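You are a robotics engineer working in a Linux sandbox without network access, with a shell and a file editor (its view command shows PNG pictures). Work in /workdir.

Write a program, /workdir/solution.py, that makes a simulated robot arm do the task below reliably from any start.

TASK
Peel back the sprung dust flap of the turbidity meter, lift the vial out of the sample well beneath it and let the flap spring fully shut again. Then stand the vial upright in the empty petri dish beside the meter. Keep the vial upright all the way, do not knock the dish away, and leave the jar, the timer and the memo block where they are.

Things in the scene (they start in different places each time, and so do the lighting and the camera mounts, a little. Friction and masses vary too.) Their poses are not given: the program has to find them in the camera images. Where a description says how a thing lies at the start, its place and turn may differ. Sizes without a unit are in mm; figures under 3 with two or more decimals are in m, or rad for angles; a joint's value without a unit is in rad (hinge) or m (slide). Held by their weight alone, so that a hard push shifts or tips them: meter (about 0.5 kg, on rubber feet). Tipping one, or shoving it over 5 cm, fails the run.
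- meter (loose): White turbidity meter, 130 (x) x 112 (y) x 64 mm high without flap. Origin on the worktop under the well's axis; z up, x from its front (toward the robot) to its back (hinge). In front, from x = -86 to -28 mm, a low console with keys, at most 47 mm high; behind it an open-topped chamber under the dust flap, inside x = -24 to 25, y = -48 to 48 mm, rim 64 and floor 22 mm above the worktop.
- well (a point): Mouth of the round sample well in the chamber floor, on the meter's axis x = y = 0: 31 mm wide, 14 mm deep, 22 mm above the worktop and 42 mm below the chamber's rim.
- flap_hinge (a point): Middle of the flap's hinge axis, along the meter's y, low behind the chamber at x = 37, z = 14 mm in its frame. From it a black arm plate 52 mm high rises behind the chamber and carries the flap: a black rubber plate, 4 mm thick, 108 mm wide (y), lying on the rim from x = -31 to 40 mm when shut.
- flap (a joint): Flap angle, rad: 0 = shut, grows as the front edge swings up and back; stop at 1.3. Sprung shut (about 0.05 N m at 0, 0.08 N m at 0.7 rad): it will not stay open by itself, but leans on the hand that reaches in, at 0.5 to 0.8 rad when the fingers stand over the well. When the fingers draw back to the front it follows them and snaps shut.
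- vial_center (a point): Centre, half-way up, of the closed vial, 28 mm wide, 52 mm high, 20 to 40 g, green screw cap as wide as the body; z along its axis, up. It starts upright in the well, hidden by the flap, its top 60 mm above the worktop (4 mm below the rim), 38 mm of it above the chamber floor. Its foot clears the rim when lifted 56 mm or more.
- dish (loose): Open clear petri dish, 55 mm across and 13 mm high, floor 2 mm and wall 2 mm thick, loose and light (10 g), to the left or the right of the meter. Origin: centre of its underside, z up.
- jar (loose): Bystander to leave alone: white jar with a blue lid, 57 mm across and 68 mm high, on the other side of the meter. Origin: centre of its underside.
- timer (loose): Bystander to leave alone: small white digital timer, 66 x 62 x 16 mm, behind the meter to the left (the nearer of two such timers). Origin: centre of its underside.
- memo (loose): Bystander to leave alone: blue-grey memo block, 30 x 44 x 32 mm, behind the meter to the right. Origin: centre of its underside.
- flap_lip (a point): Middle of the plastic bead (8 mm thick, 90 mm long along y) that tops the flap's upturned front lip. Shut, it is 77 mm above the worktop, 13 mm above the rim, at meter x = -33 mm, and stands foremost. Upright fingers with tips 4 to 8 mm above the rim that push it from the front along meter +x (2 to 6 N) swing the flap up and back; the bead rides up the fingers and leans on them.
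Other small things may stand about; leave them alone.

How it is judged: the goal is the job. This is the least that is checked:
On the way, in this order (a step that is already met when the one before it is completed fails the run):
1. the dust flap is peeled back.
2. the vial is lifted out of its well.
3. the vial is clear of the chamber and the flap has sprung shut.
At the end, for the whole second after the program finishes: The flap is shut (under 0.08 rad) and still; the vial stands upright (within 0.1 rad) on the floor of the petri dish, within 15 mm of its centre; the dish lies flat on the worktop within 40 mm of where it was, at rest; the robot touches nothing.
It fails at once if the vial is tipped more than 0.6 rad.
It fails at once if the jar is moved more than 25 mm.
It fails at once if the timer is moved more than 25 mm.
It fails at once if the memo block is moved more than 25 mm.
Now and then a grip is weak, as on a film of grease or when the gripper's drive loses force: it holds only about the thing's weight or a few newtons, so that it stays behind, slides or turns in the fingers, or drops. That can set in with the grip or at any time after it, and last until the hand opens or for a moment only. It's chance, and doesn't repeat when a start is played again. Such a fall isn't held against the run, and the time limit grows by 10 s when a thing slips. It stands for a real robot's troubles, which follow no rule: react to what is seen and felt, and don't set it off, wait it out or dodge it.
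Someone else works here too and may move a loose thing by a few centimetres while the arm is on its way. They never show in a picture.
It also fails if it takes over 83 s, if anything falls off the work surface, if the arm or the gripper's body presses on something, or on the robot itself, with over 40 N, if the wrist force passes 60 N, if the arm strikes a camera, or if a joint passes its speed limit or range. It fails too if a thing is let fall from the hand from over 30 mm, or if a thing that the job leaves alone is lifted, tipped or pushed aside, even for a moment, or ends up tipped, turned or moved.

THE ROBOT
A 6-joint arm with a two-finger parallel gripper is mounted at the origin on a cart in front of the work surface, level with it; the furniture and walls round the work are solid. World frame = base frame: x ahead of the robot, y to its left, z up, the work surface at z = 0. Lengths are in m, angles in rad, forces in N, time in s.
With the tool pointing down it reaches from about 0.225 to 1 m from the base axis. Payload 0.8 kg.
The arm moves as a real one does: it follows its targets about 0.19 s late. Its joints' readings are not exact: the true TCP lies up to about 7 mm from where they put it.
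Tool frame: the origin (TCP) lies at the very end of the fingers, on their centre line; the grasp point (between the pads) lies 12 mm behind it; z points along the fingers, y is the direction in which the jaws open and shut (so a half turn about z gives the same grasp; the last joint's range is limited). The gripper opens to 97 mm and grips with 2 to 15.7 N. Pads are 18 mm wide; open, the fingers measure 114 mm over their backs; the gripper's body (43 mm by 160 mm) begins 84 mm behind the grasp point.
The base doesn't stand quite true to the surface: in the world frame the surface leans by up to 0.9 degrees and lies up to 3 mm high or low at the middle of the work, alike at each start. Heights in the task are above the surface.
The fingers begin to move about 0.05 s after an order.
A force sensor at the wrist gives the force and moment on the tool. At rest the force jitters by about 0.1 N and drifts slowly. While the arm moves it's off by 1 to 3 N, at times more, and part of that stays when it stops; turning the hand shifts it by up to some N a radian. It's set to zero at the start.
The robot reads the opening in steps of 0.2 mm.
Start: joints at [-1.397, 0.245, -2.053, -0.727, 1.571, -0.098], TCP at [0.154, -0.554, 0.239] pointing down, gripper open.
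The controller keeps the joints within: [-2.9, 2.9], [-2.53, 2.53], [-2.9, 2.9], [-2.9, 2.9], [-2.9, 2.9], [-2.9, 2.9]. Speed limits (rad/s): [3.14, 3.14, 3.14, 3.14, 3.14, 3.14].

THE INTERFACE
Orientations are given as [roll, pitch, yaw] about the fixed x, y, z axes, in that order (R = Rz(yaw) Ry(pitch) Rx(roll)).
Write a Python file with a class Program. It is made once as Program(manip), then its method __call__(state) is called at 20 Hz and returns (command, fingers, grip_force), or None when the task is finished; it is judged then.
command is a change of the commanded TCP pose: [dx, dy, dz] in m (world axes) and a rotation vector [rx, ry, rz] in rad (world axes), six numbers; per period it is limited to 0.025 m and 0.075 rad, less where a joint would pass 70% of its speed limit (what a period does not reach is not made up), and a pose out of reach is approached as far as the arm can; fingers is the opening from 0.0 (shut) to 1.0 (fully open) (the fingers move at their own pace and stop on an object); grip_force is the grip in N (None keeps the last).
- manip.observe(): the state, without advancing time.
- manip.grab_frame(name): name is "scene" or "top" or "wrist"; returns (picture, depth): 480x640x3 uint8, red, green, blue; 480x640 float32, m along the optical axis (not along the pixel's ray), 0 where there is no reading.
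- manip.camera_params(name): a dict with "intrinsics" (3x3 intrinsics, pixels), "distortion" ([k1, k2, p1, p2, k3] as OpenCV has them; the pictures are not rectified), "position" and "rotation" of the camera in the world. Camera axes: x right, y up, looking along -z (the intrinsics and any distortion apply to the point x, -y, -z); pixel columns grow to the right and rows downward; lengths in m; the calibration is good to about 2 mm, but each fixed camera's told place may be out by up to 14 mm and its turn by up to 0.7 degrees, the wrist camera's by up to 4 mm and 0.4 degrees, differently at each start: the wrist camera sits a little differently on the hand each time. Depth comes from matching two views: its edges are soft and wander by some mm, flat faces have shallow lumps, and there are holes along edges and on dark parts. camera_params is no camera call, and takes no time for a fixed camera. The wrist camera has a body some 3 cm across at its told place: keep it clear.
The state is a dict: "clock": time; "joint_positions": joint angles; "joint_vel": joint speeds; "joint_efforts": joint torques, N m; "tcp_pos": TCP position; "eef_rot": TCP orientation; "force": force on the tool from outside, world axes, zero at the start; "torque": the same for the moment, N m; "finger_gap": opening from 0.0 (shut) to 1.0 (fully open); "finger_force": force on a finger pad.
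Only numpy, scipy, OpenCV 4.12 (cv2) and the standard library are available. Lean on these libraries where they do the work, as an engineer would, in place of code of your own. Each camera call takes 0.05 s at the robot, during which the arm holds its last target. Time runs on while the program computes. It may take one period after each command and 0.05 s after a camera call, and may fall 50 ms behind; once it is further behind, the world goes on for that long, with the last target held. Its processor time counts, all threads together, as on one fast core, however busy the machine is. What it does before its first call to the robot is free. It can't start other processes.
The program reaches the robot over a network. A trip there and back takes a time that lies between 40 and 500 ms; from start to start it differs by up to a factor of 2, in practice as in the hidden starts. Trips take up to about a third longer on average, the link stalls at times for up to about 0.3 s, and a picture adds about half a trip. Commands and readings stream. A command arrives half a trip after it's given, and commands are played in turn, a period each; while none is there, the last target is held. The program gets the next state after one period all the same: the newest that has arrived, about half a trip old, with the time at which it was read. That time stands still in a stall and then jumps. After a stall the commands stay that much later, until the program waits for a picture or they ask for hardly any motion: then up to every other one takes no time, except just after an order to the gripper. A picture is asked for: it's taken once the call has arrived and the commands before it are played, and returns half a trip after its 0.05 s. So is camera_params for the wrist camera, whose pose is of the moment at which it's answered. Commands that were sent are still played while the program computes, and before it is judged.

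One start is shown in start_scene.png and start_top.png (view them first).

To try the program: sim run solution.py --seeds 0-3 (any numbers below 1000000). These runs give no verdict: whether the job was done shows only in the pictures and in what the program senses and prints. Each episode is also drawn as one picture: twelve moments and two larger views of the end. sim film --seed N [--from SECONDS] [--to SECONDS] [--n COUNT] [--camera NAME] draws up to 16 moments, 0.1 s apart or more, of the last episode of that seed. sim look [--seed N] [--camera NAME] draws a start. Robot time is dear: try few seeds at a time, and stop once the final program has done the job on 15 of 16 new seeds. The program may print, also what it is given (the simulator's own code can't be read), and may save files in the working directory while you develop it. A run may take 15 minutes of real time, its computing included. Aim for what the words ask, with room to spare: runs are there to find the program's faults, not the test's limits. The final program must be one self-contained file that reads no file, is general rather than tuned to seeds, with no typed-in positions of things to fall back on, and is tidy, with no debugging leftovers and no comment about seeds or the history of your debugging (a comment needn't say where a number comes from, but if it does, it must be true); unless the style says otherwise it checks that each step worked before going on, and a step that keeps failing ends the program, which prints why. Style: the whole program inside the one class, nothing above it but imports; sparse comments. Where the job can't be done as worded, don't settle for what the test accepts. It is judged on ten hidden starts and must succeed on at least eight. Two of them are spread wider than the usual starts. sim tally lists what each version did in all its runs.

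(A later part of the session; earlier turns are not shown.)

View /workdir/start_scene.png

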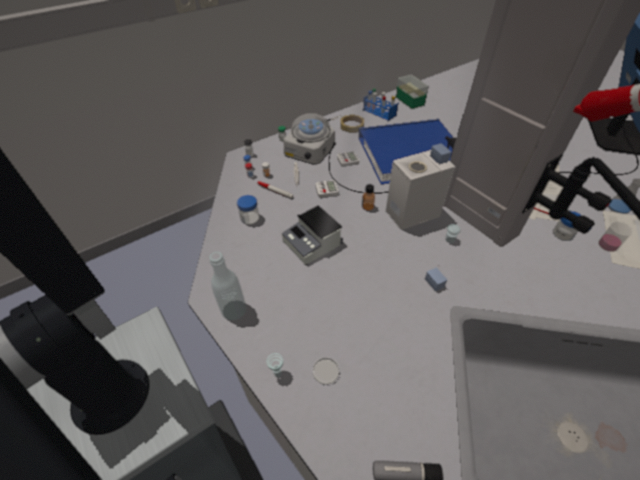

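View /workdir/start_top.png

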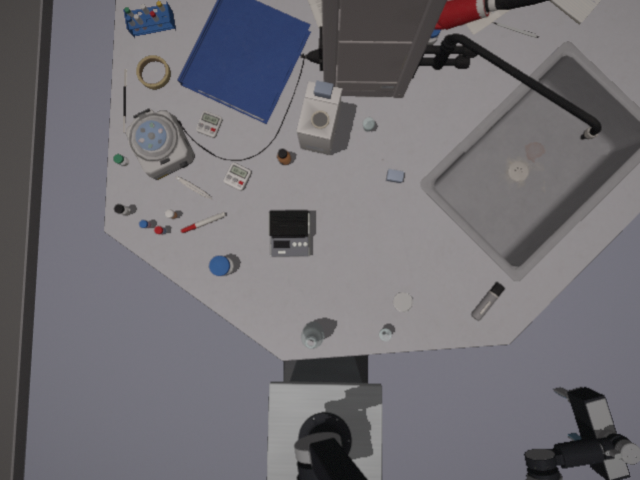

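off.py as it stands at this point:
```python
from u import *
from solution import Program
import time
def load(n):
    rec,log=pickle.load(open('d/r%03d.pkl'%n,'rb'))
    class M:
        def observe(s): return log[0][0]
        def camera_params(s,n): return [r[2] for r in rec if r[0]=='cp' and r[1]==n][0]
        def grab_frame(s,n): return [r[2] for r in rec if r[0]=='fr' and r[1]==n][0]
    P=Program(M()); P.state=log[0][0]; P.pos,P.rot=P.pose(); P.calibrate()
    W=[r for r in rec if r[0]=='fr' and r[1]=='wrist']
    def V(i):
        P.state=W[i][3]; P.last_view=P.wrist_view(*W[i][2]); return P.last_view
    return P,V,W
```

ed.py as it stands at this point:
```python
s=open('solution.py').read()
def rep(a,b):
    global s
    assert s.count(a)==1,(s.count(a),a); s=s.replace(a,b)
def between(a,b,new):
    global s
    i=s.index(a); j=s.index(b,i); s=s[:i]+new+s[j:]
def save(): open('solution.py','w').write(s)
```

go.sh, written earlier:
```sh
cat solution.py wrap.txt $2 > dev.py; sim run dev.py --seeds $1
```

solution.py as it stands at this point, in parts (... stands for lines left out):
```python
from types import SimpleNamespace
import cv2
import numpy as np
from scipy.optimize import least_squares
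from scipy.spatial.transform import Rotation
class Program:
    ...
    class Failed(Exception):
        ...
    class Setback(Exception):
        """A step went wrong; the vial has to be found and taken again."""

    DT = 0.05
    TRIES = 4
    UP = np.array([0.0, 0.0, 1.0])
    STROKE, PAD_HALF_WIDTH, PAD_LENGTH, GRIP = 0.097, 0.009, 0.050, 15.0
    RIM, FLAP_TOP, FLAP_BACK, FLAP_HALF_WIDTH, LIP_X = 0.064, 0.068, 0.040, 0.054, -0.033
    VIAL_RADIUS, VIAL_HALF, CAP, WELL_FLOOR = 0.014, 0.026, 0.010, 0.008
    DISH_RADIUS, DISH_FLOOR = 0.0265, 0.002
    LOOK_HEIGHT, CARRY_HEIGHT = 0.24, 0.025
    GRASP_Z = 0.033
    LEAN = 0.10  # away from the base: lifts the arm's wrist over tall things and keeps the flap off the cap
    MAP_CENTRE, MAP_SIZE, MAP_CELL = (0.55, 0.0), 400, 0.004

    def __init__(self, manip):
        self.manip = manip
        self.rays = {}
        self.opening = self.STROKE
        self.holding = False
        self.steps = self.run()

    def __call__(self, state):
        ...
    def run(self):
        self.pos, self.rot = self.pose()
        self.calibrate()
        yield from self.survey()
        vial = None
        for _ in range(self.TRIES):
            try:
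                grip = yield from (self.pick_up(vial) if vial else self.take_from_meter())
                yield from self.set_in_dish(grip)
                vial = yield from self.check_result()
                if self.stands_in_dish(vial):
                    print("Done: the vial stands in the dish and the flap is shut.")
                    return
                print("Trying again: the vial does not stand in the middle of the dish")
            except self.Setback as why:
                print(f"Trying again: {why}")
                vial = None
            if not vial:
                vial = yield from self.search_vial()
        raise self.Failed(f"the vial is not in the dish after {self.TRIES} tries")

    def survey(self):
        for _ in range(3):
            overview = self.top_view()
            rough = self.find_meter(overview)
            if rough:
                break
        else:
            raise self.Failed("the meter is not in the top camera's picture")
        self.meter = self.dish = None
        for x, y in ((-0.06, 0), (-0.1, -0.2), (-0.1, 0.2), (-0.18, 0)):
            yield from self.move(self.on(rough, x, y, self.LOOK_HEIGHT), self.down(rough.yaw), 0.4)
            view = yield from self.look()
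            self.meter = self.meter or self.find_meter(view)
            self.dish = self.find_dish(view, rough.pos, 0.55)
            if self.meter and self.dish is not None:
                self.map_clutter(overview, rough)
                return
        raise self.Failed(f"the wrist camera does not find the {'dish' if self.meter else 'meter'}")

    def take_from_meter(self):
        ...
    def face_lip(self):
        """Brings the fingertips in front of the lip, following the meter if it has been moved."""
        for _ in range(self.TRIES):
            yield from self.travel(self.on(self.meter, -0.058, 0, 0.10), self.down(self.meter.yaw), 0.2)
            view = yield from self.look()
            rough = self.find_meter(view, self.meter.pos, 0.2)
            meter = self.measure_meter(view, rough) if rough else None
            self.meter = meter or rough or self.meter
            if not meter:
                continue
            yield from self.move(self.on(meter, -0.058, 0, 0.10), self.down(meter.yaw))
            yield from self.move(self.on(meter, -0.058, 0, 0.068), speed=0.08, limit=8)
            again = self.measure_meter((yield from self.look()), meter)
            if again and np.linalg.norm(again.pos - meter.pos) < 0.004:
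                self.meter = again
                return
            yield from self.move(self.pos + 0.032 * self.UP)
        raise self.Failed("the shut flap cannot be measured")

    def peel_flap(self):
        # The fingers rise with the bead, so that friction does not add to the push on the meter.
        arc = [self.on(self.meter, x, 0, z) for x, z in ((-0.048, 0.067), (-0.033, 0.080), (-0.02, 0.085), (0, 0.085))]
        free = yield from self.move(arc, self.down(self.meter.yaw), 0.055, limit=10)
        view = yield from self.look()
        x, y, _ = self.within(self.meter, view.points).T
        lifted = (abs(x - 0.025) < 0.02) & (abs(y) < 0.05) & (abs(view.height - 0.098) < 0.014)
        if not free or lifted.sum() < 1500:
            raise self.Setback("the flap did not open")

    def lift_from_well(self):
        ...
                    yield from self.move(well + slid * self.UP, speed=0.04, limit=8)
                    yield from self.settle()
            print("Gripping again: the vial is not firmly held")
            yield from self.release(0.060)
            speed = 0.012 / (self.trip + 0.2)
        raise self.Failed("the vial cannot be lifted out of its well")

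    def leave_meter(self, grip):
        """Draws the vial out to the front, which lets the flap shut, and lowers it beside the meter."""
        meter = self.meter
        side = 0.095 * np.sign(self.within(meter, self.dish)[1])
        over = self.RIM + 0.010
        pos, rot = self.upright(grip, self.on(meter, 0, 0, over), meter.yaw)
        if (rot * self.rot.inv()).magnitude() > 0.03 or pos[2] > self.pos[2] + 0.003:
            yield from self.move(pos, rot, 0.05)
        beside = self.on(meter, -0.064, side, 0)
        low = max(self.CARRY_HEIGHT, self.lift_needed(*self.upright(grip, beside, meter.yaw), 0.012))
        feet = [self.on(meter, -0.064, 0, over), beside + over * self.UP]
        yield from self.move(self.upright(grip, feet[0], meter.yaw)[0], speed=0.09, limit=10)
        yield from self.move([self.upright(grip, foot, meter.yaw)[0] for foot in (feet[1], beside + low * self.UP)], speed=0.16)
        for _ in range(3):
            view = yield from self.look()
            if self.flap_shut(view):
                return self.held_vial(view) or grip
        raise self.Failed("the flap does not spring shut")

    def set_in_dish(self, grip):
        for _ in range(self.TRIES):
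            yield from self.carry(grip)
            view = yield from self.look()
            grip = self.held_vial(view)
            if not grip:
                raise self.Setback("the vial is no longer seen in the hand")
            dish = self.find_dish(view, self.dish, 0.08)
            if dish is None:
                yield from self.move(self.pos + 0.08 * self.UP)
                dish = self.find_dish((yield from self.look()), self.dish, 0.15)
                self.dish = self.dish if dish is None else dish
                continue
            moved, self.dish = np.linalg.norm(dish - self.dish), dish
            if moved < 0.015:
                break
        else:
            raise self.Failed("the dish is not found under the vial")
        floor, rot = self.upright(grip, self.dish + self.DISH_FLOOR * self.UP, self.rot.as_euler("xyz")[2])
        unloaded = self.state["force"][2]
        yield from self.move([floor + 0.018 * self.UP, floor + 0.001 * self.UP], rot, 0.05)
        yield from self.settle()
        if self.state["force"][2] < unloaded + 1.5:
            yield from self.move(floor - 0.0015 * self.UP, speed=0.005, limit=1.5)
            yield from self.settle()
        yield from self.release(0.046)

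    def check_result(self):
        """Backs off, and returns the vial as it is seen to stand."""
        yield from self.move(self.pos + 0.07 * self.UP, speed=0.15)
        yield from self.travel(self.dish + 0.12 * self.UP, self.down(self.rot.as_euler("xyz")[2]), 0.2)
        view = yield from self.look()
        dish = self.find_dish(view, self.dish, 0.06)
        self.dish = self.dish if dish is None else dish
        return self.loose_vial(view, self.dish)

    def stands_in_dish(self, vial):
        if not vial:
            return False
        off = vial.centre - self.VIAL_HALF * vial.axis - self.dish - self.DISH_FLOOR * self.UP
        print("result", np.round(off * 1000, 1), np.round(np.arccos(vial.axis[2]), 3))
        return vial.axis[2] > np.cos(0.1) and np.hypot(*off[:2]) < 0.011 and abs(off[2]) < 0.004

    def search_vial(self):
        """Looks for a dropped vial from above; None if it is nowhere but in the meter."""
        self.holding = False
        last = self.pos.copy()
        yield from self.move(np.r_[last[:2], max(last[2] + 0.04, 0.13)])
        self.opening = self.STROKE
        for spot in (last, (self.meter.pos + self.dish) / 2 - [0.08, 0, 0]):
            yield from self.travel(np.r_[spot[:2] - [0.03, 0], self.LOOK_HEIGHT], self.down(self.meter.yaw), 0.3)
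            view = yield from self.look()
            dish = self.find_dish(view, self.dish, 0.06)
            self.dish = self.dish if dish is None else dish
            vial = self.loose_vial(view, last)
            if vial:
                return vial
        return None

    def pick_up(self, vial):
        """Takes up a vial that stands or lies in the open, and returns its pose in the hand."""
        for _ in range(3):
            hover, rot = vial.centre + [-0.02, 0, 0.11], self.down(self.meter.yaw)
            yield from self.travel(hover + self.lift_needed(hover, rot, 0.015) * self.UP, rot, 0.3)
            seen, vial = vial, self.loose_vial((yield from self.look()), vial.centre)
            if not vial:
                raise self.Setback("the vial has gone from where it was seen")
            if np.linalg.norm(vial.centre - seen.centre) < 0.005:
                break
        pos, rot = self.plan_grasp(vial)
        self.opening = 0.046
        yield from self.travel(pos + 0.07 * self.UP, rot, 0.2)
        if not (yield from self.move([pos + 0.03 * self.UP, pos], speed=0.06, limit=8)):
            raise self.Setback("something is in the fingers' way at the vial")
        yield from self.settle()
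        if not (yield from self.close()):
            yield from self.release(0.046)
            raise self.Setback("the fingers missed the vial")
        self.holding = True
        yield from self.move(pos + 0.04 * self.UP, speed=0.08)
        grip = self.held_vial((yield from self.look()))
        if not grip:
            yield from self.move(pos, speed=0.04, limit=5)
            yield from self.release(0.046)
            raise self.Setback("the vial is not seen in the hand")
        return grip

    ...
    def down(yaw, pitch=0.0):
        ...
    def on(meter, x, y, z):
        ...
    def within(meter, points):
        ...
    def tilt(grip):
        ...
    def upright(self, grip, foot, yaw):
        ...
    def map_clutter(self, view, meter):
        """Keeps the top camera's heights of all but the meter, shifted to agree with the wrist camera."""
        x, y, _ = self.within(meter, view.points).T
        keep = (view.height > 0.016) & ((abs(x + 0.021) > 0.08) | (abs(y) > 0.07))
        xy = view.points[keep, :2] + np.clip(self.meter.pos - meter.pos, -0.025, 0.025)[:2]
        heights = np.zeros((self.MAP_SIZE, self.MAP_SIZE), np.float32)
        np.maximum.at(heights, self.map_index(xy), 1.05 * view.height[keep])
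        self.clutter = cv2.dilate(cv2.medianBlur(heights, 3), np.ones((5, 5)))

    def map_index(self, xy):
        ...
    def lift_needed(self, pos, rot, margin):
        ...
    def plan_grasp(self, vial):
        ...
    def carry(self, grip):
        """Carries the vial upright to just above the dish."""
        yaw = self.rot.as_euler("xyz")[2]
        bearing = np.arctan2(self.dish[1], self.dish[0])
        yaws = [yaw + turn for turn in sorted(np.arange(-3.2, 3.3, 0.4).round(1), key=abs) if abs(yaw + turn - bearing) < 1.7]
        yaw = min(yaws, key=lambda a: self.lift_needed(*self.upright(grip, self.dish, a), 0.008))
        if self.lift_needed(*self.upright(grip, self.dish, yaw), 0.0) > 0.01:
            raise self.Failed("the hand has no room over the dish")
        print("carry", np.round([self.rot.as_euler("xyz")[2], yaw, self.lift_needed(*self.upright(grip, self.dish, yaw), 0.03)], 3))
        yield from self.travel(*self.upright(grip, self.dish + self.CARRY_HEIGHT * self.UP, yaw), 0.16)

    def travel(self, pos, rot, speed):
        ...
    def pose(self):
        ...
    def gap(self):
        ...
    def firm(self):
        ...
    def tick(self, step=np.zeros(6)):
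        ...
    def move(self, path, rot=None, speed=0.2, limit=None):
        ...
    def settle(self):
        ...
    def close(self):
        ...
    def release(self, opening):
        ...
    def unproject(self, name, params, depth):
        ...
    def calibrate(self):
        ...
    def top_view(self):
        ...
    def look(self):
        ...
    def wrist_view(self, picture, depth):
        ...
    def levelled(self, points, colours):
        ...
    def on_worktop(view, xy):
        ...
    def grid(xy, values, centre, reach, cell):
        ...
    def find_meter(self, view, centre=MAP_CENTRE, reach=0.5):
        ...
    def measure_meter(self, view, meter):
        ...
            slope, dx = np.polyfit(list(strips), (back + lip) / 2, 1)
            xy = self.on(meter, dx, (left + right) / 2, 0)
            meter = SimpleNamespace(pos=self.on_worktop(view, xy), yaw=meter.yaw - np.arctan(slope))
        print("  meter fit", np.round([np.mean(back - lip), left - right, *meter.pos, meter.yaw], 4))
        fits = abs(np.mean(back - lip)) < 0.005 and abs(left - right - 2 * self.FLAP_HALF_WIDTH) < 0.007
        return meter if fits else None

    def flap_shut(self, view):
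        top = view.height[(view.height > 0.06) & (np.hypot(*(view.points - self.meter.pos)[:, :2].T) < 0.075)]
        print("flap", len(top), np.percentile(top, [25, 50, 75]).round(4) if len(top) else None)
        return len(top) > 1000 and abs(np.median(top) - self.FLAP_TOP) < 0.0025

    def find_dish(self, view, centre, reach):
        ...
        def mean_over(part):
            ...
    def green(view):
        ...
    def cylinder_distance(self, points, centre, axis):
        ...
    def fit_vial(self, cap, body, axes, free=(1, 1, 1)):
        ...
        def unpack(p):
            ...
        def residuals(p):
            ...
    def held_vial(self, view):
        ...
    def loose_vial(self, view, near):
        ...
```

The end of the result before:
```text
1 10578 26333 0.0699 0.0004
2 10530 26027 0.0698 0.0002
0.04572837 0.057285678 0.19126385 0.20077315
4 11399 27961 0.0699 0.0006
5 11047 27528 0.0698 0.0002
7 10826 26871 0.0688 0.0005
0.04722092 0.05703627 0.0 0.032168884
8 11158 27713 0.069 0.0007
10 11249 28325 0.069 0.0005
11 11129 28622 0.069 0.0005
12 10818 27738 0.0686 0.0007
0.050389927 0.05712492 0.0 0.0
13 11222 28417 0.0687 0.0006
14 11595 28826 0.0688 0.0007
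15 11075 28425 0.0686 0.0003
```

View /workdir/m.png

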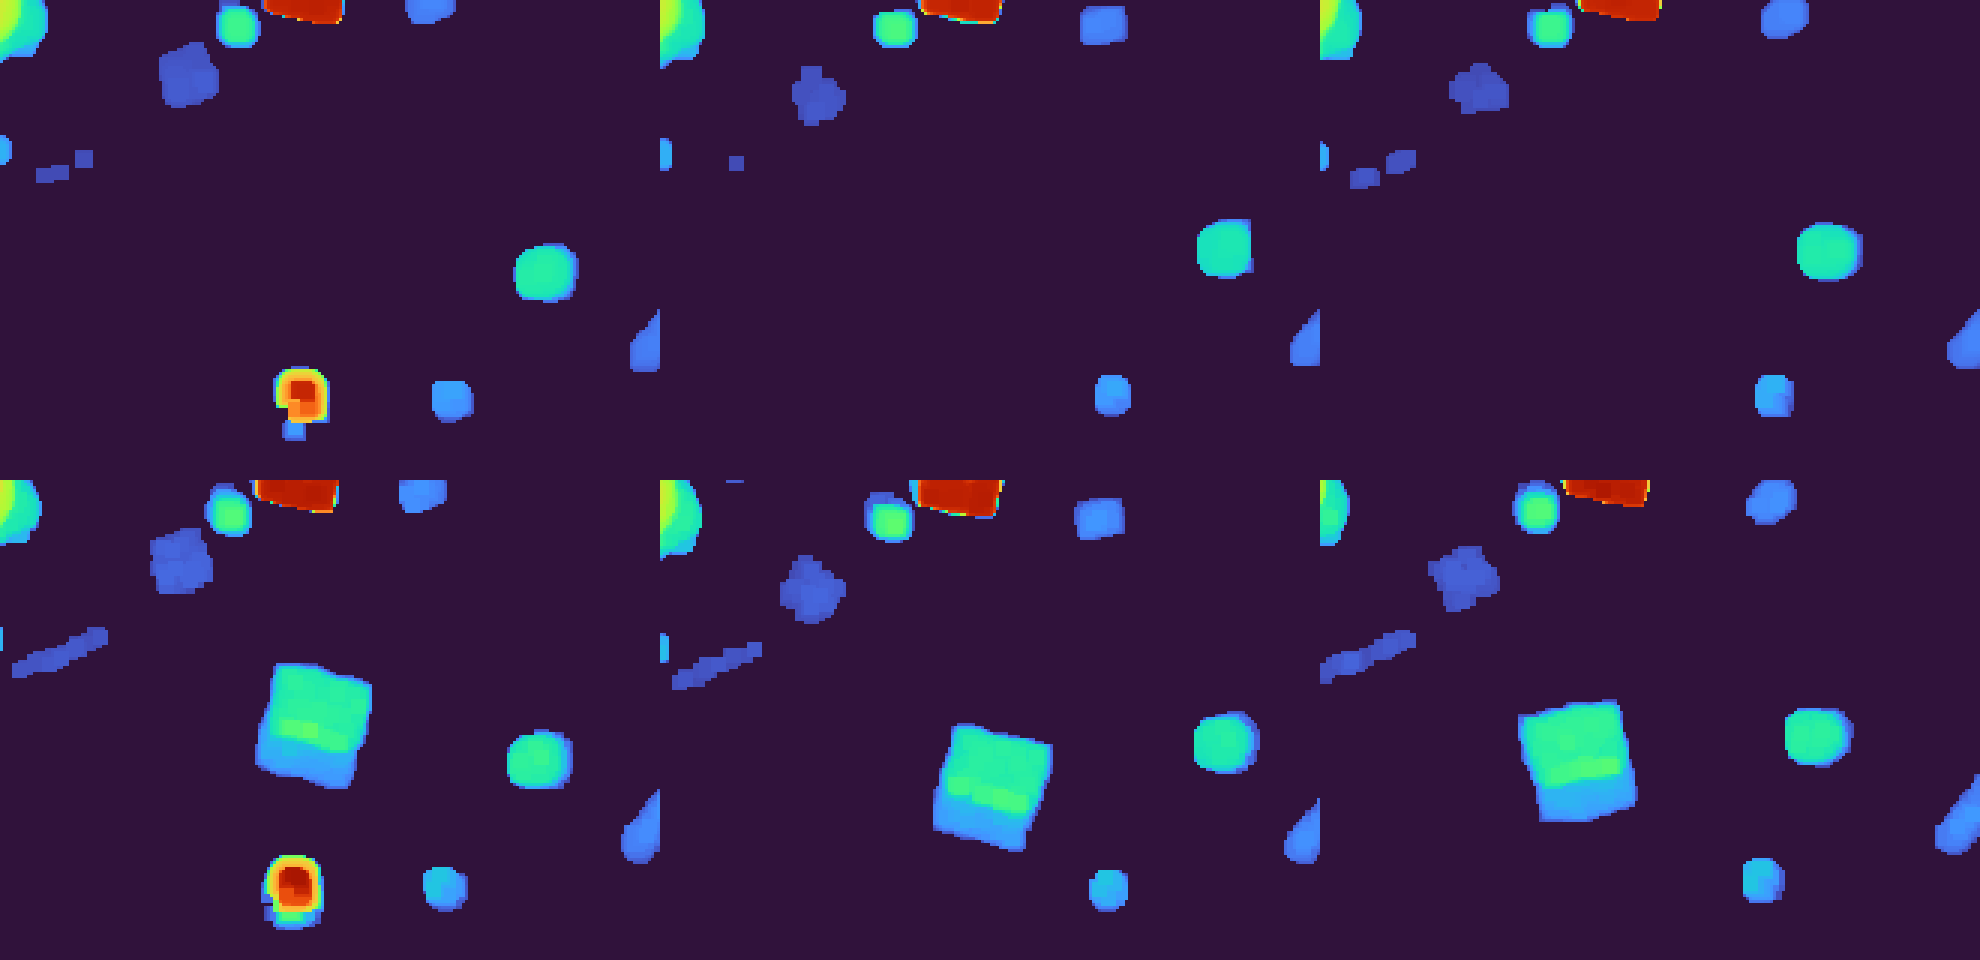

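```bash
cd /workdir; cat > a7.py <<'E'
from off import *
P,V,W=load(12)
for i in (1,6,7,8):
    v=V(i); k=(np.hypot(v.points[:,0]-.295,v.points[:,1]+.145)<.04)&(v.height>.02)
    if k.sum(): print(i,k.sum(),np.percentile(v.height[k],[50,90,99,100]),v.points[k].mean(0))
o=pickle.load(open('d/s0.pkl','rb'));Q=cloud(*o['scene'])[o['scene'][0][1]>0];k=(np.hypot(Q[:,0]-.295,Q[:,1]+.145)<.04)&(Q[:,2]>.02);print(k.sum(),np.sort(Q[k,2])[-10:])
E
python3 a7.py
```

```text
cal [-0.0015  0.0013 -0.0033] 165 trip 0.05
1 649 [0.04892861 0.06135578 0.06368031 0.06468112] [ 0.29938502 -0.15718925  0.04179644]
6 130 [0.05344929 0.06152299 0.06442717 0.07030892] [ 0.30618301 -0.16645504  0.04562225]
7 724 [0.05033555 0.06214187 0.06422345 0.0646944 ] [ 0.29824928 -0.15396685  0.04232779]
8 633 [0.05004153 0.06219097 0.06393392 0.06503562] [ 0.30979587 -0.15749734  0.04048188]
196 [0.05128505 0.0514965  0.05153796 0.05209811 0.05237595 0.05263757
 0.05287254 0.05328624 0.05338448 0.05534802]
```

```bash
cd /workdir; cat > e5.py <<'E'
from ed import *
rep("1.05 * view.height[keep])","view.height[keep] + 0.009)  # the top camera reads thin things low")
rep("cv2.dilate(cv2.medianBlur(heights, 3), np.ones((5, 5)))","cv2.dilate(heights, np.ones((5, 5)))")
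between('''        vial = None
        for _ in range(self.TRIES):''','    def survey','''        vial = None
        for _ in range(self.TRIES):
            try:
                grip = yield from (self.pick_up(vial) if vial else self.take_from_meter())
                yield from self.set_in_dish(grip)
                vial = yield from self.inspect()
            except self.Setback as why:
                print(f"Setback: {why}")
                vial = None
            vial = vial or (yield from self.search_vial())
            if vial and self.stands_in_dish(vial):
                if not self.flap_seen_shut:
                    raise self.Failed("the vial stands in the dish, but the flap was not seen to shut")
                print("Done: the vial stands in the dish and the flap is shut.")
                return
        raise self.Failed(f"the vial does not stand in the dish after {self.TRIES} tries")

''')
rep("        self.holding = False\n        self.steps","        self.holding = self.flap_seen_shut = False\n        self.steps")
between('        free = yield from self.move(arc','    def leave_meter','''        self.flap_seen_shut = False
        free = yield from self.move(arc, self.down(self.meter.yaw), 0.055, limit=10)
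        view = yield from self.look()
        x, y, _ = self.within(self.meter, view.points).T
        flap = (abs(x - 0.05) < 0.045) & (abs(y) < 0.08) & (abs(view.height - 0.083) < 0.033)
        if not free or np.sum(view.height[flap] > 0.088) < 1500:
            raise self.Setback("the flap did not open")
        rear_edge, middle = np.percentile(x[flap], 99), np.percentile(y[flap], [1, 99]).mean()
        if abs(rear_edge - self.OPEN_FLAP_BACK) > 0.003 or abs(middle) > 0.005:
            raise self.Setback("the meter has shifted")

    def lift_from_well(self):
        """Returns the vial's pose in the hand, once it is firmly held above the chamber's rim."""
        well = self.on(self.meter, 0, 0, self.GRASP_Z)
        rise = self.RIM - self.WELL_FLOOR + 0.010
        expected = self.meter.pos[2] + self.WELL_FLOOR + self.VIAL_HALF + rise
        speed = 0.07
        for attempt in range(self.TRIES):
            if not (yield from self.move(well, self.down(self.meter.yaw, self.LEAN), speed, limit=8)):
                raise self.Setback("something is in the fingers' way in the chamber")
            yield from self.settle()
            if (yield from self.close()):
                yield from self.move(well + rise * self.UP, speed=0.07)
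                grip = self.held_vial((yield from self.look()))
                slid = expected - (self.pos + self.rot.apply(grip.centre))[2] if grip else 0.02
                # A vial that has turned in the fingers would not go back into the well.
                if grip and ((slid < 0.006 and self.firm()) or abs(self.tilt(grip) - self.LEAN) > 0.08 or attempt > 1):
                    self.holding = True
                    return grip
                if self.gap() > 0.018:
                    yield from self.move(well + slid * self.UP, speed=0.045, limit=8)
                    yield from self.settle()
            print("Setback: the vial is not firmly held")
            yield from self.release(0.058)
            if self.pos[2] > self.meter.pos[2] + 0.087:
                # Straight down from here the fingertips would land on the flap's front edge.
                yield from self.move(self.on(self.meter, -0.02, 0, 0.083), speed=0.06)
                yield from self.move([self.on(self.meter, 0, 0, z) for z in (0.083, 0.07)], speed=0.06)
            speed = 0.01 / (self.trip + 0.2)
        raise self.Failed("the vial cannot be lifted out of its well")

''')
rep("    VIAL_RADIUS, VIAL_HALF","    OPEN_FLAP_BACK = 0.069  # meter x of the flap's rear edge with the fingers over the well\n    VIAL_RADIUS, VIAL_HALF")
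rep("speed=0.09, limit=10)","speed=0.09)")
rep('''            if self.flap_shut(view):
                return self.held_vial(view) or grip''','''            if self.check_flap(view):
                return self.held_vial(view) or grip''')
between('''            grip = self.held_vial(view)
            if not grip:
                raise self.Setback("the vial is no longer''','        floor, rot = ','''            grip = self.held_vial(view) or grip
            dish = self.find_dish(view, self.dish, 0.08)
            if dish is None:
                yield from self.move(self.pos + 0.08 * self.UP)
                dish = self.find_dish((yield from self.look()), self.dish, 0.15)
            if dish is not None:
                moved, self.dish = np.linalg.norm(dish - self.dish), dish
                if moved < 0.015:
                    break
        else:
            raise self.Failed("the dish is not found under the vial")
''')
rep('''        unloaded = self.state["force"][2]
        yield from self.move([floor + 0.018 * self.UP, floor + 0.001 * self.UP], rot, 0.05)
''','''        if self.pos[2] > floor[2] + 0.04:
            yield from self.move(floor + 0.025 * self.UP, rot, 0.1)
            yield from self.settle()
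        unloaded = self.state["force"][2]
        yield from self.move([floor + 0.018 * self.UP, floor + 0.001 * self.UP], rot, 0.04, limit=6)
''')
rep("def check_result","def inspect")
rep('''        view = yield from self.look()
        dish = self.find_dish(view, self.dish, 0.06)
        self.dish = self.dish if dish is None else dish
        return self.loose_vial(view, self.dish)
''','''        return (yield from self.look_for_vial(self.dish))

    def look_for_vial(self, near):
        """Also brings what is known of the dish and the flap up to date."""
        view = yield from self.look()
        dish = self.find_dish(view, self.dish, 0.06)
        self.dish = self.dish if dish is None else dish
        self.check_flap(view)
        return self.loose_vial(view, near)
''')
rep('''            view = yield from self.look()
            dish = self.find_dish(view, self.dish, 0.06)
            self.dish = self.dish if dish is None else dish
            vial = self.loose_vial(view, last)
''','''            vial = yield from self.look_for_vial(last)
''')
rep('''        if not vial:
            return False
''','')
rep("def flap_shut(self","def check_flap(self")
rep("        return len(top) > 1000 and abs(np.median(top) - self.FLAP_TOP) < 0.0025","        self.flap_seen_shut |= len(top) > 1000 and abs(np.median(top) - self.FLAP_TOP) < 0.0025\n        return self.flap_seen_shut")
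rep("self.upright(grip, self.dish, a), 0.008))","self.upright(grip, self.dish, a), 0.04).round(2))")
rep('''            yield from self.move(pos, speed=0.04, limit=5)
''','''            yield from self.move(pos, speed=0.04, limit=5)
            yield from self.settle()
''')
save()
E
python3 e5.py; cat > x.txt <<'E'
_Q = Program
class Program(_Q):
    def __call__(s, st):
        if not hasattr(s,'_k'): s._k = int(s._f[3:6]); s._t0 = None; s._over=False
        r = super().__call__(st)
        if r is None: return r
        if s._t0 is None and s.opening == 0: s._t0 = st['clock']; s._m,s._d = MODES[s._k % len(MODES)]; print('INJECT', s._m, s._d)
        if s._t0 is None: return r
        t = st['clock'] - s._t0 - s._d
        if s._m=='drop' and 0 < t < 0.45: return (r[0], 0.32, r[2])
        if s._m=='weak' and t>0 and not s._over:
            s._over = s.opening>0
            return (r[0], r[1], 2.0)
        return r
MODES=[('drop',1.3),('weak',0.6),('drop',4.3),('drop',3.5)]
E
sh go.sh 18-21 x.txt | grep -v "meter score\|meter fit\|cal \["
```

```text
seed 18: ran (39.43 s, 1.52 s of it while the program computed)
  peaks (forces smoothed over 0.04 s; joint_speed as a share of its limit): {'wrist_N': 4.72, 'joint_speed': 0.29}
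  printed:
    d/r017.pkl
    dish score [0.624 0.952 0.328 0.138 0.492 0.954 0.46  0.332] 595
    INJECT weak 0.6
      vial [-0.0006  0.     -0.0005] [-0.147  0.    -0.989] 0.99 143 186
    Setback: the vial is not firmly held
      vial [ 0.0016 -0.      0.0003] [-0.129  0.    -0.992] 0.99 144 166
    flap 43252 [0.0681 0.0686 0.0693]
      vial [0.0016 0.     0.0003] [-0.143  0.    -0.99 ] 0.99 144 200
    carry [-0.269 -0.269  0.   ]
      vial [0.0016 0.     0.0003] [-0.142 -0.    -0.99 ] 1.0 144 197
    dish score [0.49  0.817 0.328 0.096 0.55  0.158 0.456 0.327] 938
    dish score [0.501 0.86  0.36  0.115 0.85  0.172 0.457 0.327] 590
    flap 0 None
      vial [0.4595 0.3251 0.0226] [-0.037 -0.018  0.999] 0.98 144 180
    result [ 2.5 -1.4 -0.4] 0.041
    Done: the vial stands in the dish and the flap is shut.
seed 19: ran (23.84 s, 1.41 s of it while the program computed)
  peaks (forces smoothed over 0.04 s; joint_speed as a share of its limit): {'wrist_N': 3.6, 'joint_speed': 0.3}
  printed:
    d/r019.pkl
    dish score [0.688 0.948 0.261 0.137 0.783 0.995 0.516 0.292] 540
    INJECT drop 3.5
      vial [-0.0004  0.     -0.0003] [-0.112 -0.    -0.994] 0.99 150 153
    Setback: the vial slipped out of the fingers
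    dish score [0.66  0.917 0.257 0.129 0.842 0.979 0.517 0.292] 504
    flap 8662 [0.068  0.0687 0.0695]
      vial [0.462  0.2056 0.0087] [-0.886 -0.463 -0.018] 1.0 99 190
    result [-32.3 -71.4  11.2] 1.589
      vial [0.4608 0.205  0.0083] [-0.887 -0.461 -0.029] 0.98 132 181
    Stopped: the dropped vial lies where the hand has no room to take it
seed 20: ran (37.68 s, 1.51 s of it while the program computed)
  peaks (forces smoothed over 0.04 s; joint_speed as a share of its limit): {'wrist_N': 4.87, 'joint_speed': 0.25}
  printed:
    d/r016.pkl
    dish score [ 0.642  0.894  0.253  0.144  0.958  1.     0.378 -0.28 ] 485
    INJECT drop 1.3
    Setback: the vial is not firmly held
      vial [ 0.     -0.     -0.0006] [-0.069  0.    -0.998] 0.97 141 137
    flap 39136 [0.0679 0.0685 0.0692]
      vial [-0.0002  0.     -0.0007] [-0.083  0.    -0.997] 0.99 146 177
    carry [-0.001 -0.001  0.   ]
      vial [-0.0002  0.     -0.0007] [-0.083  0.    -0.997] 0.99 144 181
    dish score [ 0.525  0.823  0.299  0.101  0.75   0.198  0.378 -0.281] 1026
    dish score [ 0.526  0.856  0.329  0.11   0.867  0.174  0.379 -0.282] 627
    flap 11355 [0.0678 0.0684 0.0691]
      vial [ 0.3809 -0.2813  0.0237] [0.004 0.016 1.   ] 0.99 141 159
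    result [ 0.7 -0.3 -0.4] 0.017
    Done: the vial stands in the dish and the flap is shut.
seed 21: stopped at 27.02 s: the force at the wrist passed 60 N (27.02 s, 1.3 s of it while the program computed)
  peaks (forces smoothed over 0.04 s; joint_speed as a share of its limit): {'wrist_N': 61.13, 'joint_speed': 0.32}
  printed:
    d/r018.pkl
    dish score [0.233 0.479 0.226 0.246 0.933 0.93  0.61  0.41 ] 476
    dish score [ 0.649  0.929  0.28   0.141  0.55   0.861  0.532 -0.304] 513
    INJECT drop 4.3
      vial [-0.0003  0.     -0.0006] [-0.083  0.    -0.997] 0.99 145 192
    Setback: the vial slipped out of the fingers
    dish score [ 0.676  0.95   0.274  0.146  0.425  0.555  0.532 -0.303] 510
    flap 9274 [0.068  0.0686 0.0694]
      vial [0.3254 0.0969 0.0085] [ 0.968 -0.252 -0.006] 1.0 129 166
    result [-230.7  403.4    7. ] 1.577
      lift 0.034
seed 18 drawn, picture: /workdir/pics/film_22_18.png
seed 19 drawn, picture: /workdir/pics/film_22_19.png
seed 20 drawn, picture: /workdir/pics/film_22_20.png
seed 21 drawn, picture: /workdir/pics/film_22_21.png
4 run
```

View /workdir/pics/film_22_21.png

View /workdir/pics/film_22_19.png

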